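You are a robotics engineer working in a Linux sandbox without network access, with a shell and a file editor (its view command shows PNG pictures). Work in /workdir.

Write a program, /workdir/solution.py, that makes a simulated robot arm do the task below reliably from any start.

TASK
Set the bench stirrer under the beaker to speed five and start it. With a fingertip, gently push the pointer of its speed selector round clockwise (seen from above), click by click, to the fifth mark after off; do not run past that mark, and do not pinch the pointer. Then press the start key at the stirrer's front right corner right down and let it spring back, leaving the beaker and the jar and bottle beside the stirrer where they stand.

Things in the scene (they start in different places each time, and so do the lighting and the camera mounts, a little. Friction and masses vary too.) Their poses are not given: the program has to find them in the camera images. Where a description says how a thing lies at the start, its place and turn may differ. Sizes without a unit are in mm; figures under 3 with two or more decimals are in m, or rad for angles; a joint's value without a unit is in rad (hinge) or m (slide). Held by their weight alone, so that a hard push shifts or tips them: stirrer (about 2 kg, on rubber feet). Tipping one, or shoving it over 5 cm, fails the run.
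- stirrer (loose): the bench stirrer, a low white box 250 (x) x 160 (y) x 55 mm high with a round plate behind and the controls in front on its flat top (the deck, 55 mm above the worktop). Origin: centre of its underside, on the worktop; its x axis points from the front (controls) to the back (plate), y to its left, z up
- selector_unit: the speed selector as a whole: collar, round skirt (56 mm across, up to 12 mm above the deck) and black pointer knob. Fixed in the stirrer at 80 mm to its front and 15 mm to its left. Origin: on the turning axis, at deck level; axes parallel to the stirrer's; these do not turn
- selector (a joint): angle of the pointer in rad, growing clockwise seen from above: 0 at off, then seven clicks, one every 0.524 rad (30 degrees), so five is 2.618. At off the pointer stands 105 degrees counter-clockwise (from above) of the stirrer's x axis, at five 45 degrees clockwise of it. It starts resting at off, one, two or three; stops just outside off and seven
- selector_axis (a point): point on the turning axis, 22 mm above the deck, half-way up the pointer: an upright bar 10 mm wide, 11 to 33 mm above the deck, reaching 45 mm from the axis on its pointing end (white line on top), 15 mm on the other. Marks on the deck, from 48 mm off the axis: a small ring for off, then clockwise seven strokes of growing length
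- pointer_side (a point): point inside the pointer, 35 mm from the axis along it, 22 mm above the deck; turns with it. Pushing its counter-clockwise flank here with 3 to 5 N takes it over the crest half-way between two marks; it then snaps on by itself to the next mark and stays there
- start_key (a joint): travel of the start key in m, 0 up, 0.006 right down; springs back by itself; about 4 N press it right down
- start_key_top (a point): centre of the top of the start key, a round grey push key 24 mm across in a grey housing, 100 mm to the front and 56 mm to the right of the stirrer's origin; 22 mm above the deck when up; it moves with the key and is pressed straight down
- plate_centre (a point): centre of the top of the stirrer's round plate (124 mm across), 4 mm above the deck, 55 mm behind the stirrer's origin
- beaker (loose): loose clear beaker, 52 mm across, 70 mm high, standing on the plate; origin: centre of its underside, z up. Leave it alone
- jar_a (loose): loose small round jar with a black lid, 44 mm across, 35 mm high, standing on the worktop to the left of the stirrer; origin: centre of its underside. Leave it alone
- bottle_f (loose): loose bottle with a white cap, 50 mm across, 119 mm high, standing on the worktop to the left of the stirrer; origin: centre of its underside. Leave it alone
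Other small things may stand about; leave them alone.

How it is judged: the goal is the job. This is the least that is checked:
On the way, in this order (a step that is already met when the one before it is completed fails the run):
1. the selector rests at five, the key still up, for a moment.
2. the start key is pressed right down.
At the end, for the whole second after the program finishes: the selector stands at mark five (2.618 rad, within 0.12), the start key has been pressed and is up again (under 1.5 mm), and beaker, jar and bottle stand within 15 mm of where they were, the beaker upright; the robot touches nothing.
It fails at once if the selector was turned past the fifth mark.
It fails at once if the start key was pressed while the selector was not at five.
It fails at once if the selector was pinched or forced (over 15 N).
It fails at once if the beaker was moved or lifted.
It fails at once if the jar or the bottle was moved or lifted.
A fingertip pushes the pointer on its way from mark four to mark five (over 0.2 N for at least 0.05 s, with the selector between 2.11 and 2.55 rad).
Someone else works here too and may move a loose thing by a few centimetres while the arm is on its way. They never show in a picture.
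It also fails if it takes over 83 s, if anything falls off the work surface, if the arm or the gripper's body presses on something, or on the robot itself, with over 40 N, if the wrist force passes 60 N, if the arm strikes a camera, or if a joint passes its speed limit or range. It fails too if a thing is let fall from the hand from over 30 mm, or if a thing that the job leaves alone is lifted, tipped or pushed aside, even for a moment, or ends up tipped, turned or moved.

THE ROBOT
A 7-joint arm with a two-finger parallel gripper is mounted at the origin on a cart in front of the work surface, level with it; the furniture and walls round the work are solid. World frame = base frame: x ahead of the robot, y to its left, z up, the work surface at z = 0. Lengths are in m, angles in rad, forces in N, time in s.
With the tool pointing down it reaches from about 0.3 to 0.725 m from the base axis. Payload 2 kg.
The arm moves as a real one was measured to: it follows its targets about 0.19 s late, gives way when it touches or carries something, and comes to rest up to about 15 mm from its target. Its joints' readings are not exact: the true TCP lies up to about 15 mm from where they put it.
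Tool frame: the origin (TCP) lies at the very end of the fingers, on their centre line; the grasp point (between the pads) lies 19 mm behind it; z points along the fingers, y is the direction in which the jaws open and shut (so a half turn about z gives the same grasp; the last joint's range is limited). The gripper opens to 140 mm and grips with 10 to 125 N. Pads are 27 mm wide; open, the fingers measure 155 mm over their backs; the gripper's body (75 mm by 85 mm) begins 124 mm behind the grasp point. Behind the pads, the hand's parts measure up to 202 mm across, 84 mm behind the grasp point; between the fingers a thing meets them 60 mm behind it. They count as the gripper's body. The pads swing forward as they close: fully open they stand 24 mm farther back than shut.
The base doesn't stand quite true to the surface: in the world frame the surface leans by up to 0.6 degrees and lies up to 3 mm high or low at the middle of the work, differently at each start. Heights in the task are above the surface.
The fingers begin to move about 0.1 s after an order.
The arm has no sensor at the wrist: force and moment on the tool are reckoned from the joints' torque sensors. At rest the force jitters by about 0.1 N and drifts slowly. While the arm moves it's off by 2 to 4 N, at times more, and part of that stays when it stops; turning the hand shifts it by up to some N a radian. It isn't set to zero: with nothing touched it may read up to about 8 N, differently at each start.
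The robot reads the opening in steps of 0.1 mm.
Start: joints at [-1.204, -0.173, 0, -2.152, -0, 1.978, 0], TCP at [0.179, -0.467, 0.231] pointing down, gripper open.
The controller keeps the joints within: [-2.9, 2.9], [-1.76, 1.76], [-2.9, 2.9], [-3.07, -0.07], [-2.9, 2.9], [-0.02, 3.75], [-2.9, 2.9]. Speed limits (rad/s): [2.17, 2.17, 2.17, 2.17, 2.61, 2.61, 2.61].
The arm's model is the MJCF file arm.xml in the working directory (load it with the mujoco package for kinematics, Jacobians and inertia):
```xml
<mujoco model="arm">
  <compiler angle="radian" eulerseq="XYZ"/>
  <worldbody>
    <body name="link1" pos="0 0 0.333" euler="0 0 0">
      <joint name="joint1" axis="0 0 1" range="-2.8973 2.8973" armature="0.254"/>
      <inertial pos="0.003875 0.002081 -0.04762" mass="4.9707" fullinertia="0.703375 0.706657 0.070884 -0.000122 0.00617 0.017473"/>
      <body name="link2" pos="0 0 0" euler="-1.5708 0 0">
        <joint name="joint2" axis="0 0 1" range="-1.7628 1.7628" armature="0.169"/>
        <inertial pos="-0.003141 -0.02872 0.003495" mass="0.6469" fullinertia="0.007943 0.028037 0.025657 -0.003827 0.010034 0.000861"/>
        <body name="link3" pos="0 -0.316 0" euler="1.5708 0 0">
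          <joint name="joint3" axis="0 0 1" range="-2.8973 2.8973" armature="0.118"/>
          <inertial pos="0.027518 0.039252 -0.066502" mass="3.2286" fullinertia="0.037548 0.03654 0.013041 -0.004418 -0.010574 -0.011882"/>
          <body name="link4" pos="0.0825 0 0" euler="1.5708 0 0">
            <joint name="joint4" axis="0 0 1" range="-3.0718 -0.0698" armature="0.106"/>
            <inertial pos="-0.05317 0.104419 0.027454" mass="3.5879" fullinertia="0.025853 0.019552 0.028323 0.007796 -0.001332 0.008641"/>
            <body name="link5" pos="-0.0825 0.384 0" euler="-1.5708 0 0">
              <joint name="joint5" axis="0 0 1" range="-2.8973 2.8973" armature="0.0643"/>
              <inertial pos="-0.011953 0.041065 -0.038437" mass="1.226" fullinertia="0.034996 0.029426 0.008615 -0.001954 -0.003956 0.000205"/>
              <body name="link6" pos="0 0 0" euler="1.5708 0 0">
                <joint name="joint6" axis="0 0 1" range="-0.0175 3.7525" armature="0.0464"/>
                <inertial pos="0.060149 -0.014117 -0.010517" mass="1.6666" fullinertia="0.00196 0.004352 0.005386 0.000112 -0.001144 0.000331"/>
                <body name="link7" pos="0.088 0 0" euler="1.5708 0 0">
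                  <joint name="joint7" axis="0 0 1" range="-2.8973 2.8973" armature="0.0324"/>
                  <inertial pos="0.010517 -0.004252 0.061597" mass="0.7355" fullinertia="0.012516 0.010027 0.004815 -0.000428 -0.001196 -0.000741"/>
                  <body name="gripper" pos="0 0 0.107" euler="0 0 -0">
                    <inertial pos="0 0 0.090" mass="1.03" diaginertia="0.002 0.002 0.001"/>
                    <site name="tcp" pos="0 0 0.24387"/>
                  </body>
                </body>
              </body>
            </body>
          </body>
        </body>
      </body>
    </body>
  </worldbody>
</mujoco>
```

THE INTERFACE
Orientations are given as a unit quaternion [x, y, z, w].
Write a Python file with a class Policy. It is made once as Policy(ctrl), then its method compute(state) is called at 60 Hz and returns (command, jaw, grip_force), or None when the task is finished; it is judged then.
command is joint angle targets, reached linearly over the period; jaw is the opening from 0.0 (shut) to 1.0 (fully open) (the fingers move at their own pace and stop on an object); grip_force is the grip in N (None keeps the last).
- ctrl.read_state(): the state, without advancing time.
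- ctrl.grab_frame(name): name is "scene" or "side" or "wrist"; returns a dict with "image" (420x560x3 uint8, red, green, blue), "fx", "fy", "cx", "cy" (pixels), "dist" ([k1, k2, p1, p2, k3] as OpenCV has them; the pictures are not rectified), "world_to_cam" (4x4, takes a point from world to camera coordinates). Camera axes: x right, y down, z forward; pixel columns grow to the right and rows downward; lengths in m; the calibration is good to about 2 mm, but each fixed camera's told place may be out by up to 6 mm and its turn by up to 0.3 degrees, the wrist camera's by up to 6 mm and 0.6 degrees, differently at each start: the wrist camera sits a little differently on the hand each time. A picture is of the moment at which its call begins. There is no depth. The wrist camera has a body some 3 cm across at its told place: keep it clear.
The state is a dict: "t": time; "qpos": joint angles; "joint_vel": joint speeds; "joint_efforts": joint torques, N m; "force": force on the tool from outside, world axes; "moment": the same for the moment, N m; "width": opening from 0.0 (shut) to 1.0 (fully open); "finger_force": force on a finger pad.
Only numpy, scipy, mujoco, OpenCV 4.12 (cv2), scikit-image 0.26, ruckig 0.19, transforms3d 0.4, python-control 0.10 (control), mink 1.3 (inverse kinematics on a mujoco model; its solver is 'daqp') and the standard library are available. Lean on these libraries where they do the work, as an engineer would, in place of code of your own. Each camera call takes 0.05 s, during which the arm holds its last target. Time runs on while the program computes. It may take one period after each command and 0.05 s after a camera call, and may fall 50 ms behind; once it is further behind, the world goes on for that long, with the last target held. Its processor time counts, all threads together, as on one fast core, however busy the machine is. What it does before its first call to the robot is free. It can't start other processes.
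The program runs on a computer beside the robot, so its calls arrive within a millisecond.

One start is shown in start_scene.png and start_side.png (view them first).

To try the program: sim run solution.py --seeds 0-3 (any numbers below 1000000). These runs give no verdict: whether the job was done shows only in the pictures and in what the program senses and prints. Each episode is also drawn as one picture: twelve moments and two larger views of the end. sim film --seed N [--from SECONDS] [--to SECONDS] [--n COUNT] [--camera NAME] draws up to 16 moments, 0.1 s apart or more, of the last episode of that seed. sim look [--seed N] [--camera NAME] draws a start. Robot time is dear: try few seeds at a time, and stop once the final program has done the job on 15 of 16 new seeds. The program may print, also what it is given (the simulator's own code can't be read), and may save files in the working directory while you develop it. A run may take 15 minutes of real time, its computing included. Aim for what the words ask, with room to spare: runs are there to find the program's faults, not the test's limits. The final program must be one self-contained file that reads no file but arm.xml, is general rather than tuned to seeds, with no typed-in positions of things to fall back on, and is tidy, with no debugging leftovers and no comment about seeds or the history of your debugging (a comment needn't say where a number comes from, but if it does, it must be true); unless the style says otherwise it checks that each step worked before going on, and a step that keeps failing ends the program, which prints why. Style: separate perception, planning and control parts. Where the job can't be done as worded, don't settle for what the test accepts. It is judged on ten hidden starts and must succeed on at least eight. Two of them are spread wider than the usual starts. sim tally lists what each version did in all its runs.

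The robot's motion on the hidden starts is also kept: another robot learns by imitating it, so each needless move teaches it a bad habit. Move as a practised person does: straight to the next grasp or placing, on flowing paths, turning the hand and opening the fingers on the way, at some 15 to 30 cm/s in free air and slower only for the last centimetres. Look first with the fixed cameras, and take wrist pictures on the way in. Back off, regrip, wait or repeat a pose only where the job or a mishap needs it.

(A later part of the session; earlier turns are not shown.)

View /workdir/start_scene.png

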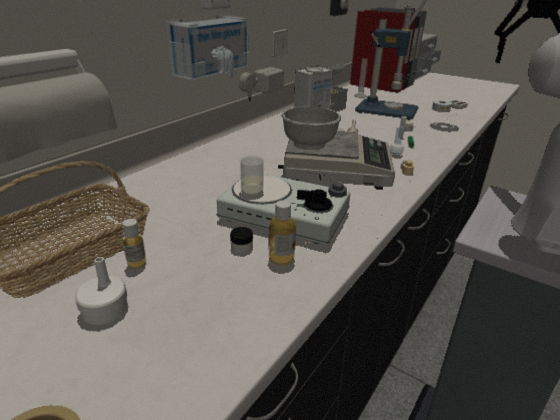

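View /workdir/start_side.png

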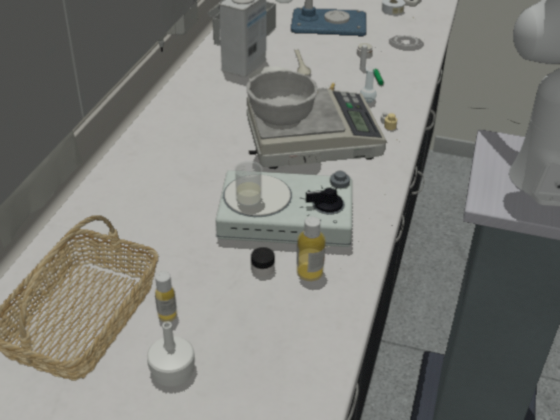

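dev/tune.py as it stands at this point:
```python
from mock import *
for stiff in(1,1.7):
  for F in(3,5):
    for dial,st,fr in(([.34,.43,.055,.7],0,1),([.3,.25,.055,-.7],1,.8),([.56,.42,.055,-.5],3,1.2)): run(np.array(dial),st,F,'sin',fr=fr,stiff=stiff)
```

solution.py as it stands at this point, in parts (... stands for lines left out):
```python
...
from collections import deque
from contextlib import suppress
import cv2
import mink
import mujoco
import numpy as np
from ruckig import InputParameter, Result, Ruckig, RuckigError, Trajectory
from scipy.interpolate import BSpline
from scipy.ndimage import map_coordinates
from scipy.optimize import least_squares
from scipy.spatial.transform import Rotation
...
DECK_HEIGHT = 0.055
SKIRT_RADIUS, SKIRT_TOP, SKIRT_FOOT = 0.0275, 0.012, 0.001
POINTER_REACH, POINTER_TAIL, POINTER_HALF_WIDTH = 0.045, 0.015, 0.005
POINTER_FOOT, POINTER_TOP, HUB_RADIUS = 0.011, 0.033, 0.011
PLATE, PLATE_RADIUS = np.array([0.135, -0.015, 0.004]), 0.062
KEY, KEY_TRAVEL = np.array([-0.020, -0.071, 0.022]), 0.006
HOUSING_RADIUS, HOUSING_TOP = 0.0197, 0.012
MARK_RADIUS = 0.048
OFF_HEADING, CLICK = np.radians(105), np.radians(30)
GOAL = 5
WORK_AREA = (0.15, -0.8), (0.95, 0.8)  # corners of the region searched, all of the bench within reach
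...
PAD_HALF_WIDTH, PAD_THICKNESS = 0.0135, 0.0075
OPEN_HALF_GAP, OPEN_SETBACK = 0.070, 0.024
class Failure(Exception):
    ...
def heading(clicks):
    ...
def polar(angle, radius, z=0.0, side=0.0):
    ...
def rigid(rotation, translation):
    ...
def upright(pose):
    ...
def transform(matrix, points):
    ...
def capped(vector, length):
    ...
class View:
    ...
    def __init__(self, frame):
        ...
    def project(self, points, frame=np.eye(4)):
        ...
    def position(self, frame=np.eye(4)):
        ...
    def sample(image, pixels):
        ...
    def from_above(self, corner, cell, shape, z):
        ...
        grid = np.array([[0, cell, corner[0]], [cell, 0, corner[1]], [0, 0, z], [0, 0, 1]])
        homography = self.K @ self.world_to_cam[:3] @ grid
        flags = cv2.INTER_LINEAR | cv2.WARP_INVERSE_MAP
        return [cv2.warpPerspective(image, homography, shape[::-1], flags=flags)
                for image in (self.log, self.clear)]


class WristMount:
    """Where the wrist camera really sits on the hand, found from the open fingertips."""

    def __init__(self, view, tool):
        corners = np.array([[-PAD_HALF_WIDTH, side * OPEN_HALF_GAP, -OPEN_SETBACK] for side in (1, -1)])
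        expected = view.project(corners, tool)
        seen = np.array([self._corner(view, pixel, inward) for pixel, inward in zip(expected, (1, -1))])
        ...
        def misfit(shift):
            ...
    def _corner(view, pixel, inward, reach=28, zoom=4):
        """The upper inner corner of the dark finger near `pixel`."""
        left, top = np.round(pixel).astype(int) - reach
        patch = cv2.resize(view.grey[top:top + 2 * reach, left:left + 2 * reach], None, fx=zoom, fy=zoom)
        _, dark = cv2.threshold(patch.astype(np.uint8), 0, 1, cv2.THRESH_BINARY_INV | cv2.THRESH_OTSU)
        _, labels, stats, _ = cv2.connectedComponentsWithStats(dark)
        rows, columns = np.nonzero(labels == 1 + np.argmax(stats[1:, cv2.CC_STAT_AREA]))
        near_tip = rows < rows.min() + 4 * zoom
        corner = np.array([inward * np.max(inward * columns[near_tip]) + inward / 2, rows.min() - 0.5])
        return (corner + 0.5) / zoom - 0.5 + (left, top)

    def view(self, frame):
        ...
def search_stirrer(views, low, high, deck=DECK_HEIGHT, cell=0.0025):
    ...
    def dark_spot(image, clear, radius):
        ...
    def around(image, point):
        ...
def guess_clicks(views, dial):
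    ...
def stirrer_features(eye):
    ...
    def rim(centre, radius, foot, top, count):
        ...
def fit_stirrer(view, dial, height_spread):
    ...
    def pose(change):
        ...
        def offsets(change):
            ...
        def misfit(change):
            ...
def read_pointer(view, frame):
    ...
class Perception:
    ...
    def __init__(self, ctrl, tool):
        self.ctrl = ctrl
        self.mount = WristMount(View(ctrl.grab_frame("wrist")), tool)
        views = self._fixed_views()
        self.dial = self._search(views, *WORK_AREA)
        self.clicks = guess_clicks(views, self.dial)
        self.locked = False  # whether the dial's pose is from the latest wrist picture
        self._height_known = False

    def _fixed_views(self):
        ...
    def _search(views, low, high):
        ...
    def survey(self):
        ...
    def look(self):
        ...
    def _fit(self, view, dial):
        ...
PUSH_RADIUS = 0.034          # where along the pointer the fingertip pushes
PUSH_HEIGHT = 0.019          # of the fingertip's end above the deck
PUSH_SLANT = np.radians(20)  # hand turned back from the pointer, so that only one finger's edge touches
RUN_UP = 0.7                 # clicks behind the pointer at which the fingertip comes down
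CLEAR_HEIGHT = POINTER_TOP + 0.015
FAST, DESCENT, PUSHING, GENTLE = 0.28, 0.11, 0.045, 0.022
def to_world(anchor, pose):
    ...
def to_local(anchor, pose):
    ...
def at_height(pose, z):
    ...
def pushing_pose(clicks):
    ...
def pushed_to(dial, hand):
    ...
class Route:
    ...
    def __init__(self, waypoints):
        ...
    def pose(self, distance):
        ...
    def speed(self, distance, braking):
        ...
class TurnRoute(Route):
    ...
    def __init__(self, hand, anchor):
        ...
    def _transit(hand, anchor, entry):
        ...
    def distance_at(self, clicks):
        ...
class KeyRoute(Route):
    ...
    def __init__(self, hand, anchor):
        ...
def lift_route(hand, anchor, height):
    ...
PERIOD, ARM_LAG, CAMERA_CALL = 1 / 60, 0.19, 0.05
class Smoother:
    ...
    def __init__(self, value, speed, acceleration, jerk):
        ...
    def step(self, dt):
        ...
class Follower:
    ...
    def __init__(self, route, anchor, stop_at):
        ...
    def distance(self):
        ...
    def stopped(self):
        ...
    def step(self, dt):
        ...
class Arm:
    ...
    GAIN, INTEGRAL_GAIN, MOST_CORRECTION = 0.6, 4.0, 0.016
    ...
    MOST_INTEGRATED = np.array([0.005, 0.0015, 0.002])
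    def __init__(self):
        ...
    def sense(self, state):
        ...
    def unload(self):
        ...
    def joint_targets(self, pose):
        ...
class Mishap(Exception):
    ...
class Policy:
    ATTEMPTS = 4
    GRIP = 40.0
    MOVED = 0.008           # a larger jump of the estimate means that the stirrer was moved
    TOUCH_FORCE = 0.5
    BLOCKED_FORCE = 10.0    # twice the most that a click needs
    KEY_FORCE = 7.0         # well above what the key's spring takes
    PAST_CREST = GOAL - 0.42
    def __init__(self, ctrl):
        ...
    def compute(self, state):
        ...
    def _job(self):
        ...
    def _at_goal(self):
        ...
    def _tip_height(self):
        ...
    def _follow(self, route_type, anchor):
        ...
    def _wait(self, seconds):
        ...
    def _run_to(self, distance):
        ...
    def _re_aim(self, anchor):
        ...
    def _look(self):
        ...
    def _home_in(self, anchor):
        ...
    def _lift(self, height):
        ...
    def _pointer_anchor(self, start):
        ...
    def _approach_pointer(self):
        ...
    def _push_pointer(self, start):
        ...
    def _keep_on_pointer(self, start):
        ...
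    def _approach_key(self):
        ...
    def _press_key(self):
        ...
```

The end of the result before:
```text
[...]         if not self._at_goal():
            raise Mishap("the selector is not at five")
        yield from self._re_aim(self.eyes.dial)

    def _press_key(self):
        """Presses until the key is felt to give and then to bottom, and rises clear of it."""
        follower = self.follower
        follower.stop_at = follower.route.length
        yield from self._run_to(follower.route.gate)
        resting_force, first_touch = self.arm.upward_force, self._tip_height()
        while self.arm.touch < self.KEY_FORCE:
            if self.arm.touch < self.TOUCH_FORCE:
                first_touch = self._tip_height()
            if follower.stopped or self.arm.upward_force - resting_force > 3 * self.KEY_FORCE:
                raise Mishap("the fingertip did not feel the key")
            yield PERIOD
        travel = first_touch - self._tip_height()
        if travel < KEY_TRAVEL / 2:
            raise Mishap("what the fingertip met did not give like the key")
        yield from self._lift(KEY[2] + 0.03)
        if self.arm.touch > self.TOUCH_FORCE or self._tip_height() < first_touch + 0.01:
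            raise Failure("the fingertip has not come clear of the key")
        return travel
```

```bash
cd /workdir; cat > dev/shadow.py <<'E'
import pickle,glob,numpy as np,cv2
base=open('solution.py').read()
new=base.replace('''        patch = cv2.resize(view.grey[top:top + 2 * reach, left:left + 2 * reach], None, fx=zoom, fy=zoom)
        _, dark = cv2.threshold(patch.astype(np.uint8), 0, 1, cv2.THRESH_BINARY_INV | cv2.THRESH_OTSU)
''','''        patch = cv2.resize(view.grey[top:top + 2 * reach, left:left + 2 * reach], None, fx=zoom, fy=zoom)
        patch = cv2.normalize(np.log(patch + 20), None, 0, 255, cv2.NORM_MINMAX, cv2.CV_8U)
        _, dark = cv2.threshold(patch, 0, 1, cv2.THRESH_BINARY_INV | cv2.THRESH_OTSU)
''');assert new!=base;open('/tmp/new.py','w').write(new)
A={};B={};exec(base,A);exec(new,B);rng=np.random.default_rng(0);np.set_printoptions(precision=1,suppress=True)
fs=[pickle.load(open(f,'rb'))['fr'][0] for f in sorted(glob.glob('data/run*'))[:8]]
for F in fs:
    a=A['Arm']();a.sense(F['st']);ref=A['WristMount'](A['View'](F),a.tool).correction[:3,3];o=[]
    for M in(A,B):
        e=[]
        for k in range(30):
            im=F['image'].astype(float);m=np.zeros(im.shape[:2],'u1')
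            if k: cv2.circle(m,(int(rng.choice([148,385])+rng.normal(0,25)),int(235+rng.normal(0,25))),int(rng.uniform(15,60)),1,-1)
            im[(m>0)&(im.mean(2)>85)]*=.47
            try: e.append(np.abs(M['WristMount'](M['View'](dict(F,image=im.astype('u1'))),a.tool).correction[:3,3]-ref).max()*1e3)
            except Exception: e.append(99)
        o.append((round(e[0],1),int((np.array(e)>2).sum())))
    print(o)
E
python dev/shadow.py
```

```text
[(np.float64(0.0), 16), (np.float64(0.9), 0)]
[(np.float64(0.0), 22), (np.float64(0.7), 14)]
[(np.float64(0.0), 18), (np.float64(0.9), 2)]
[(np.float64(0.0), 19), (np.float64(0.6), 0)]
[(np.float64(0.0), 10), (np.float64(1.1), 0)]
[(np.float64(0.0), 16), (np.float64(0.9), 0)]
[(np.float64(0.0), 16), (np.float64(0.9), 0)]
[(np.float64(0.0), 17), (np.float64(0.6), 0)]
```

```bash
cd /workdir; python - <<'E'
s=open('dev/shadow.py').read()
a=s.index("new=base");b=s.index("A={}")
s=s[:a]+'''a=base.index('    def _corner');b=base.index('    def view(self, frame)')
new=base[:a]+"""    def _corner(view, pixel, inward, reach=30, zoom=4, arm=7):
        \\"\\"\\"Where, near `pixel`, the top edge and the inner edge of a dark finger meet.\\"\\"\\"
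        left, top = np.round(pixel).astype(int) - reach
        patch = cv2.resize(view.grey[top:top + 2 * reach, left:left + 2 * reach], None, fx=zoom, fy=zoom)
        down, right = np.gradient(cv2.GaussianBlur(patch, (0, 0), 0.6 * zoom))
        length = arm * zoom
        top_edge = cv2.blur(np.sqrt((-down).clip(0)), (length, 1), anchor=(length - 1 if inward > 0 else 0, 0))
        inner_edge = cv2.blur(np.sqrt((inward * right).clip(0)), (1, length), anchor=(0, 0))
        row, column = np.unravel_index(np.argmax(top_edge * inner_edge), patch.shape)
        return (np.array([column, row]) + 0.5) / zoom - 0.5 + (left, top)

"""+base[b:];open('/tmp/new.py','w').write(new)
'''+s[b:]
s=s.replace("    print(o)","    print(o,(B['WristMount'](B['View'](F),a.tool).correction[:3,3]-ref)*1e3)")
open('dev/shadow.py','w').write(s)
E
python dev/shadow.py
```

```text
[(np.float64(0.0), 16), (np.float64(0.2), 0)] [ 0.   0.1 -0.2]
[(np.float64(0.0), 22), (np.float64(0.9), 2)] [-0.   0.  -0.9]
[(np.float64(0.0), 18), (np.float64(0.5), 0)] [-0.1  0.1 -0.5]
[(np.float64(0.0), 19), (np.float64(0.4), 0)] [ 0.1  0.  -0.4]
[(np.float64(0.0), 10), (np.float64(0.7), 0)] [ 0.   0.  -0.7]
[(np.float64(0.0), 16), (np.float64(0.7), 0)] [-0.1  0.2 -0.7]
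[(np.float64(0.0), 16), (np.float64(0.4), 0)] [-0.1  0.  -0.4]
[(np.float64(0.0), 17), (np.float64(0.4), 0)] [ 0.1  0.  -0.4]
```

```bash
cd /workdir; cp /tmp/new.py solution.py; python dev/tune.py | grep -c Done; sim run solution.py --seeds 100-105
```

```text
12
seed 100: ran (12.16 s, 0.07 s of it while the program computed)
  peaks (forces smoothed over 0.04 s; joint_speed as a share of its limit): {'wrist_N': 10.61, 'joint_speed': 0.39}
  printed:
    Done: selector seen at 5.02, start key pressed 6.4 mm to its stop and let go.
seed 101: ran (12.62 s, 0.09 s of it while the program computed)
  peaks (forces smoothed over 0.04 s; joint_speed as a share of its limit): {'wrist_N': 12.21, 'joint_speed': 0.38}
  printed:
    Done: selector seen at 5.07, start key pressed 6.6 mm to its stop and let go.
seed 102: ran (13.02 s, 0.08 s of it while the program computed)
  peaks (forces smoothed over 0.04 s; joint_speed as a share of its limit): {'wrist_N': 12.38, 'joint_speed': 0.37}
  printed:
    Done: selector seen at 5.05, start key pressed 6.5 mm to its stop and let go.
seed 103: ran (13.09 s, 0.07 s of it while the program computed)
  peaks (forces smoothed over 0.04 s; joint_speed as a share of its limit): {'wrist_N': 13.09, 'joint_speed': 0.38}
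  printed:
    Done: selector seen at 5.05, start key pressed 6.5 mm to its stop and let go.
seed 104: ran (12.59 s, 0.06 s of it while the program computed)
  peaks (forces smoothed over 0.04 s; joint_speed as a share of its limit): {'wrist_N': 12.05, 'joint_speed': 0.38}
  printed:
    Done: selector seen at 5.05, start key pressed 6.5 mm to its stop and let go.
seed 105: ran (12.09 s, 0.06 s of it while the program computed)
  peaks (forces smoothed over 0.04 s; joint_speed as a share of its limit): {'wrist_N': 12.25, 'joint_speed': 0.38}
  printed:
    Done: selector seen at 5.03, start key pressed 6.3 mm to its stop and let go.
seed 100 drawn, picture: /workdir/pics/film_27_100.png
seed 101 drawn, picture: /workdir/pics/film_27_101.png
seed 102 drawn, picture: /workdir/pics/film_27_102.png
seed 103 drawn, picture: /workdir/pics/film_27_103.png
seed 104 drawn, picture: /workdir/pics/film_27_104.png
seed 105 drawn, picture: /workdir/pics/film_27_105.png
6 run
```

```bash
cd /workdir; sim run solution.py --seeds 106-115 | grep -v drawn; python - <<'E'
import cv2,glob,numpy as np
fs=[glob.glob(f'pics/film_*_{s}.png')[0] for s in range(100,116)]
t=[]
for f in fs:
    im=cv2.imread(f);t.append(np.hstack([cv2.resize(im[:225,:300][50:190,80:240],(257,225)),cv2.resize(im[450:675,900:][50:190,80:240],(257,225)),im[820:1045,230:530]]))
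cv2.imwrite('/tmp/m.png',np.vstack([np.hstack(t[i:i+2]) for i in range(0,16,2)]))
E
```

View /tmp/m.png

```text
seed 106: ran (12.33 s, 0.13 s of it while the program computed)
  peaks (forces smoothed over 0.04 s; joint_speed as a share of its limit): {'wrist_N': 12.94, 'joint_speed': 0.37}
  printed:
    Done: selector seen at 5.02, start key pressed 6.3 mm to its stop and let go.
seed 107: ran (12.77 s, 0.12 s of it while the program computed)
  peaks (forces smoothed over 0.04 s; joint_speed as a share of its limit): {'wrist_N': 12.99, 'joint_speed': 0.37}
  printed:
    Done: selector seen at 5.03, start key pressed 6.2 mm to its stop and let go.
seed 108: ran (12.97 s, 0.08 s of it while the program computed)
  peaks (forces smoothed over 0.04 s; joint_speed as a share of its limit): {'wrist_N': 10.46, 'joint_speed': 0.38}
  printed:
    Done: selector seen at 5.06, start key pressed 6.7 mm to its stop and let go.
seed 109: ran (12.72 s, 0.1 s of it while the program computed)
  peaks (forces smoothed over 0.04 s; joint_speed as a share of its limit): {'wrist_N': 12.34, 'joint_speed': 0.37}
  printed:
    Done: selector seen at 5.05, start key pressed 6.4 mm to its stop and let go.
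seed 110: ran (12.51 s, 0.07 s of it while the program computed)
  peaks (forces smoothed over 0.04 s; joint_speed as a share of its limit): {'wrist_N': 11.54, 'joint_speed': 0.38}
  printed:
    Done: selector seen at 5.06, start key pressed 6.6 mm to its stop and let go.
seed 111: ran (12.54 s, 0.19 s of it while the program computed)
  peaks (forces smoothed over 0.04 s; joint_speed as a share of its limit): {'wrist_N': 11.29, 'joint_speed': 0.38}
  printed:
    Done: selector seen at 5.06, start key pressed 6.4 mm to its stop and let go.
seed 112: ran (11.3 s, 0.05 s of it while the program computed)
  peaks (forces smoothed over 0.04 s; joint_speed as a share of its limit): {'wrist_N': 11.72, 'joint_speed': 0.35}
  printed:
    Done: selector seen at 5.05, start key pressed 6.6 mm to its stop and let go.
seed 113: ran (11.56 s, 0.09 s of it while the program computed)
  peaks (forces smoothed over 0.04 s; joint_speed as a share of its limit): {'wrist_N': 12.09, 'joint_speed': 0.36}
  printed:
    Done: selector seen at 5.05, start key pressed 6.4 mm to its stop and let go.
seed 114: ran (13.12 s, 0.06 s of it while the program computed)
  peaks (forces smoothed over 0.04 s; joint_speed as a share of its limit): {'wrist_N': 11.53, 'joint_speed': 0.38}
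  printed:
    Done: selector seen at 5.05, start key pressed 6.5 mm to its stop and let go.
seed 115: ran (11.27 s, 0.05 s of it while the program computed)
  peaks (forces smoothed over 0.04 s; joint_speed as a share of its limit): {'wrist_N': 12.86, 'joint_speed': 0.34}
  printed:
    Done: selector seen at 5.01, start key pressed 6.5 mm to its stop and let go.
10 run
```

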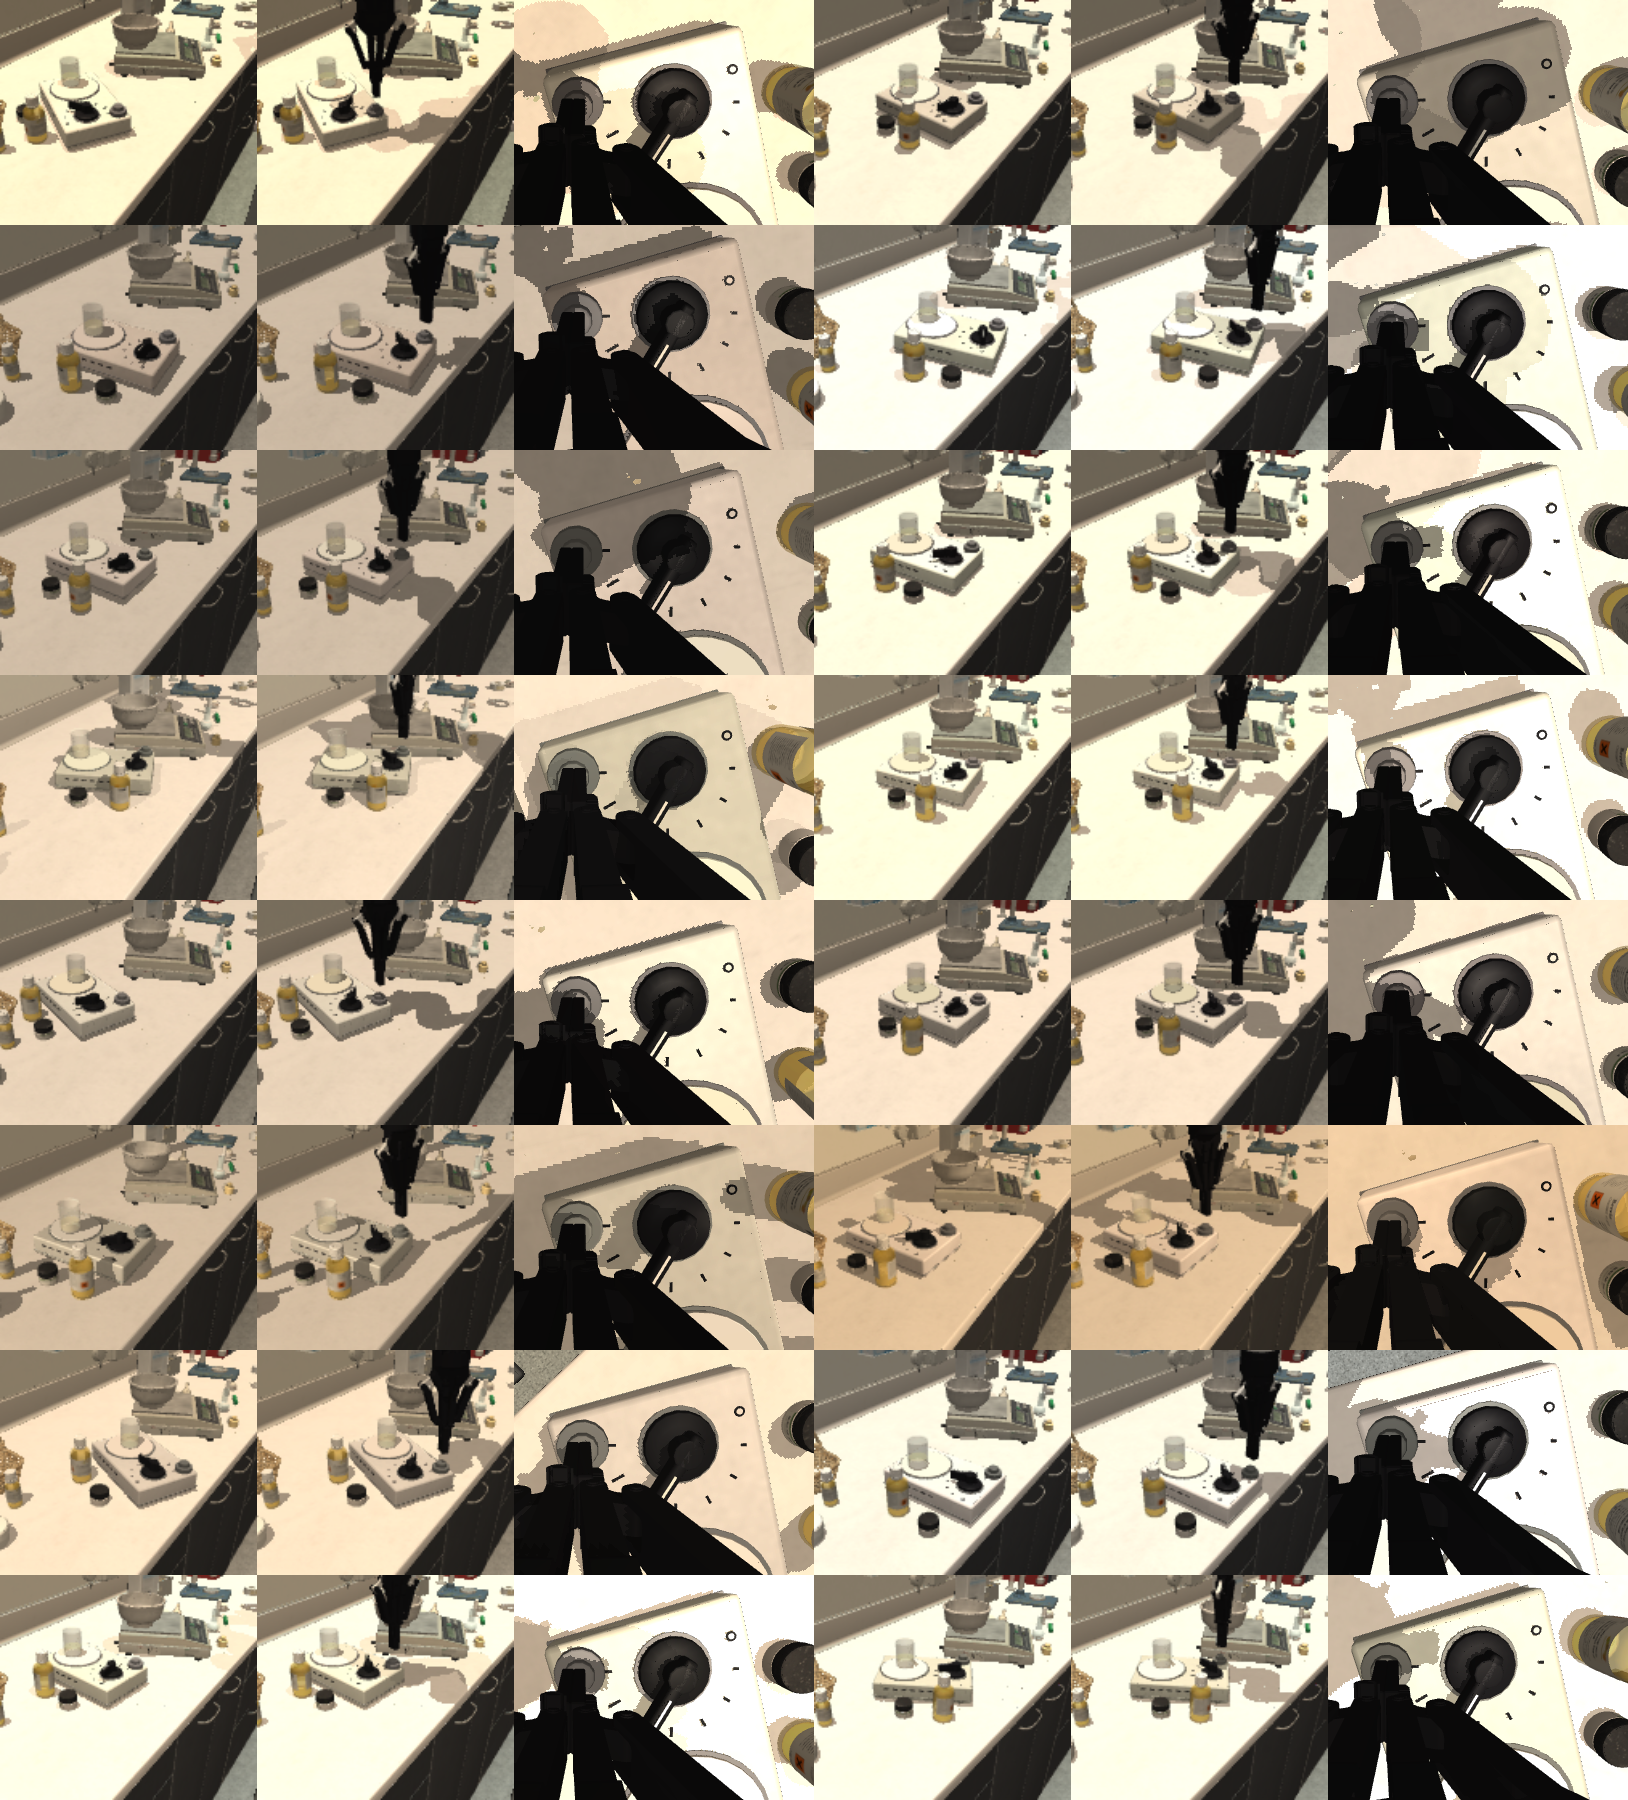

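```bash
cd /workdir; sim tally; mv logged.py injected.py dev/; rm -rf __pycache__; for s in 102 103 107 108 109 114; do sim look --seed $s --camera side; done | sed 's/picture: //' > /tmp/l; python - <<'E'
import cv2,numpy as np
t=[cv2.resize(cv2.imread(f.strip())[130:290,220:420],None,fx=3,fy=3,interpolation=2) for f in open('/tmp/l')]
cv2.imwrite('/tmp/m.png',np.vstack([np.hstack(t[:3]),np.hstack(t[3:])]))
E
grep -n "print\|seed" solution.py
```

View /tmp/m.png

```text
version 1, dev/probe0.py: 6 runs, on seeds 0-5; peak wrist force 0 N, highest fall 0 mm, largest shift of a thing to be left alone 0 mm
version 2, dev/probe1.py: 2 runs, on seeds 0-1; peak wrist force 2 N, highest fall 0 mm, largest shift of a thing to be left alone 0 mm
version 3, logged.py: 2 runs, on seeds 0-1; peak wrist force 11 N, highest fall 0 mm, largest shift of a thing to be left alone 0 mm
version 4, logged.py: 6 runs, on seeds 2-7; peak wrist force 12 N, highest fall 0 mm, largest shift of a thing to be left alone 0 mm
version 5, injected.py: 3 runs, on seeds 1-3; peak wrist force 13 N, highest fall 0 mm, largest shift of a thing to be left alone 0 mm
version 6, injected.py: 2 runs, on seeds 0-1; peak wrist force 13 N, highest fall 0 mm, largest shift of a thing to be left alone 0 mm
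version 7, solution.py as it stands: 16 runs, on seeds 100-115; peak wrist force 13 N, highest fall 0 mm, largest shift of a thing to be left alone 0 mm
611:                    print(f"Done: selector seen at {self.eyes.clicks:.2f}, "
615:                    print(f"Mishap: {mishap}.")
619:            print(f"Stopped: {failure}.")
```

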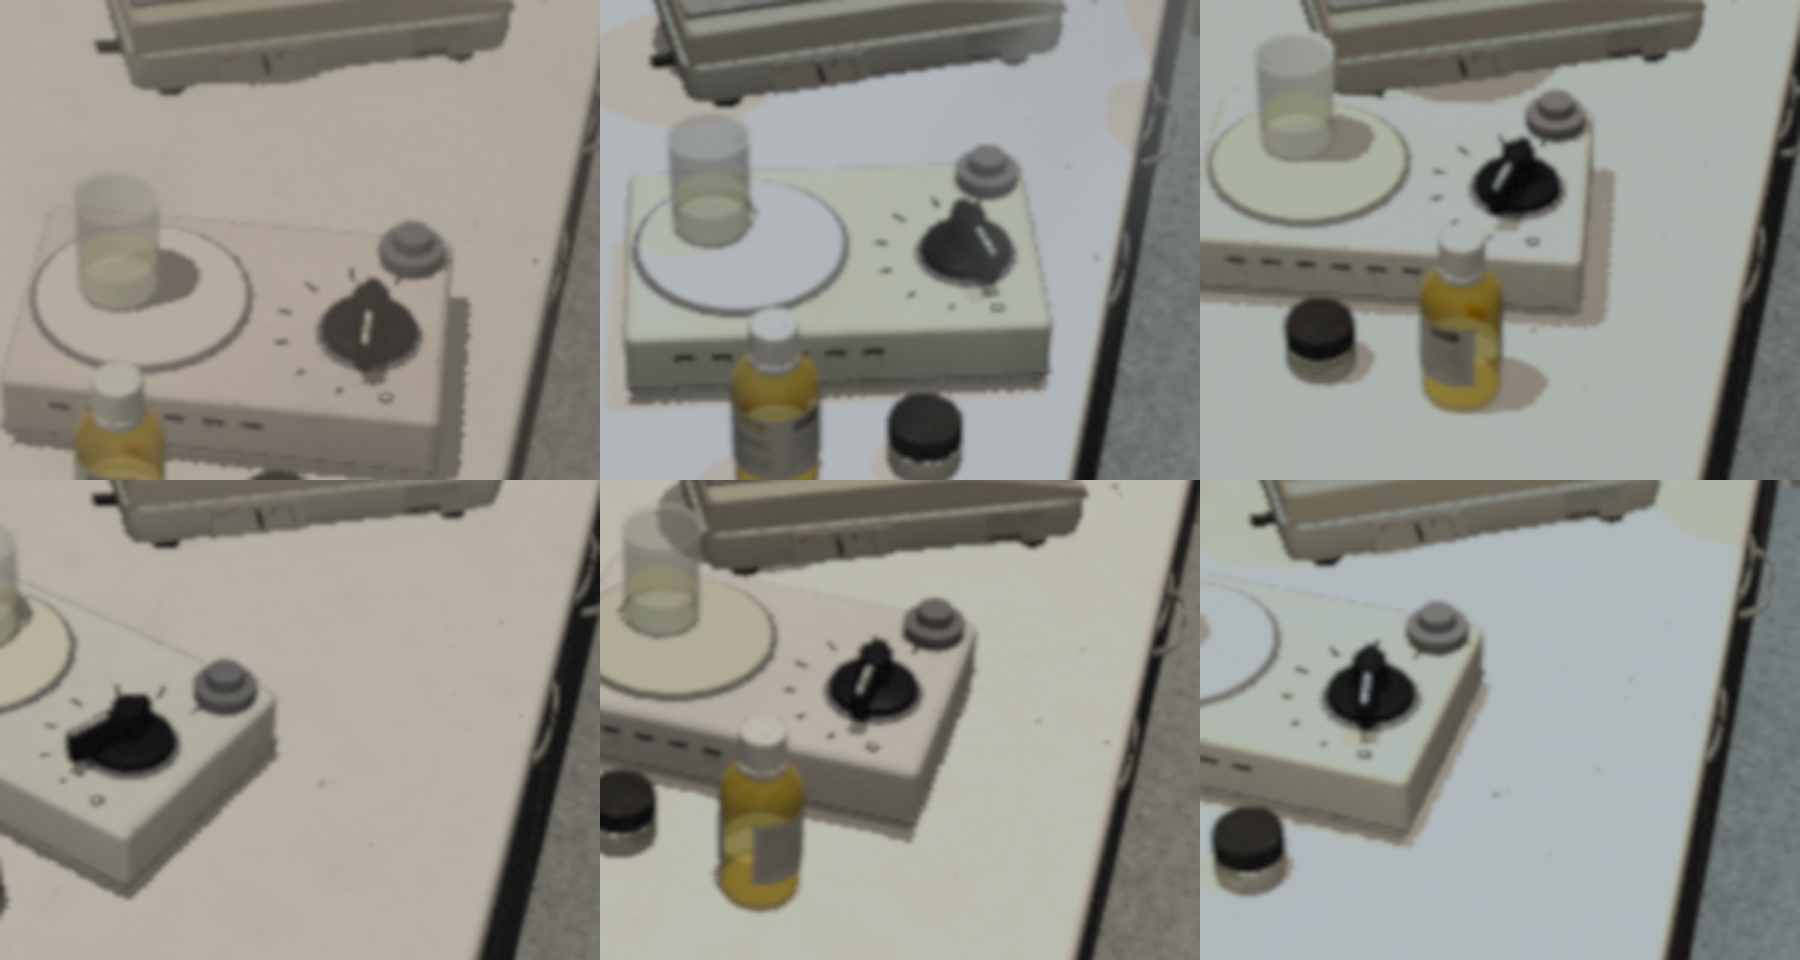

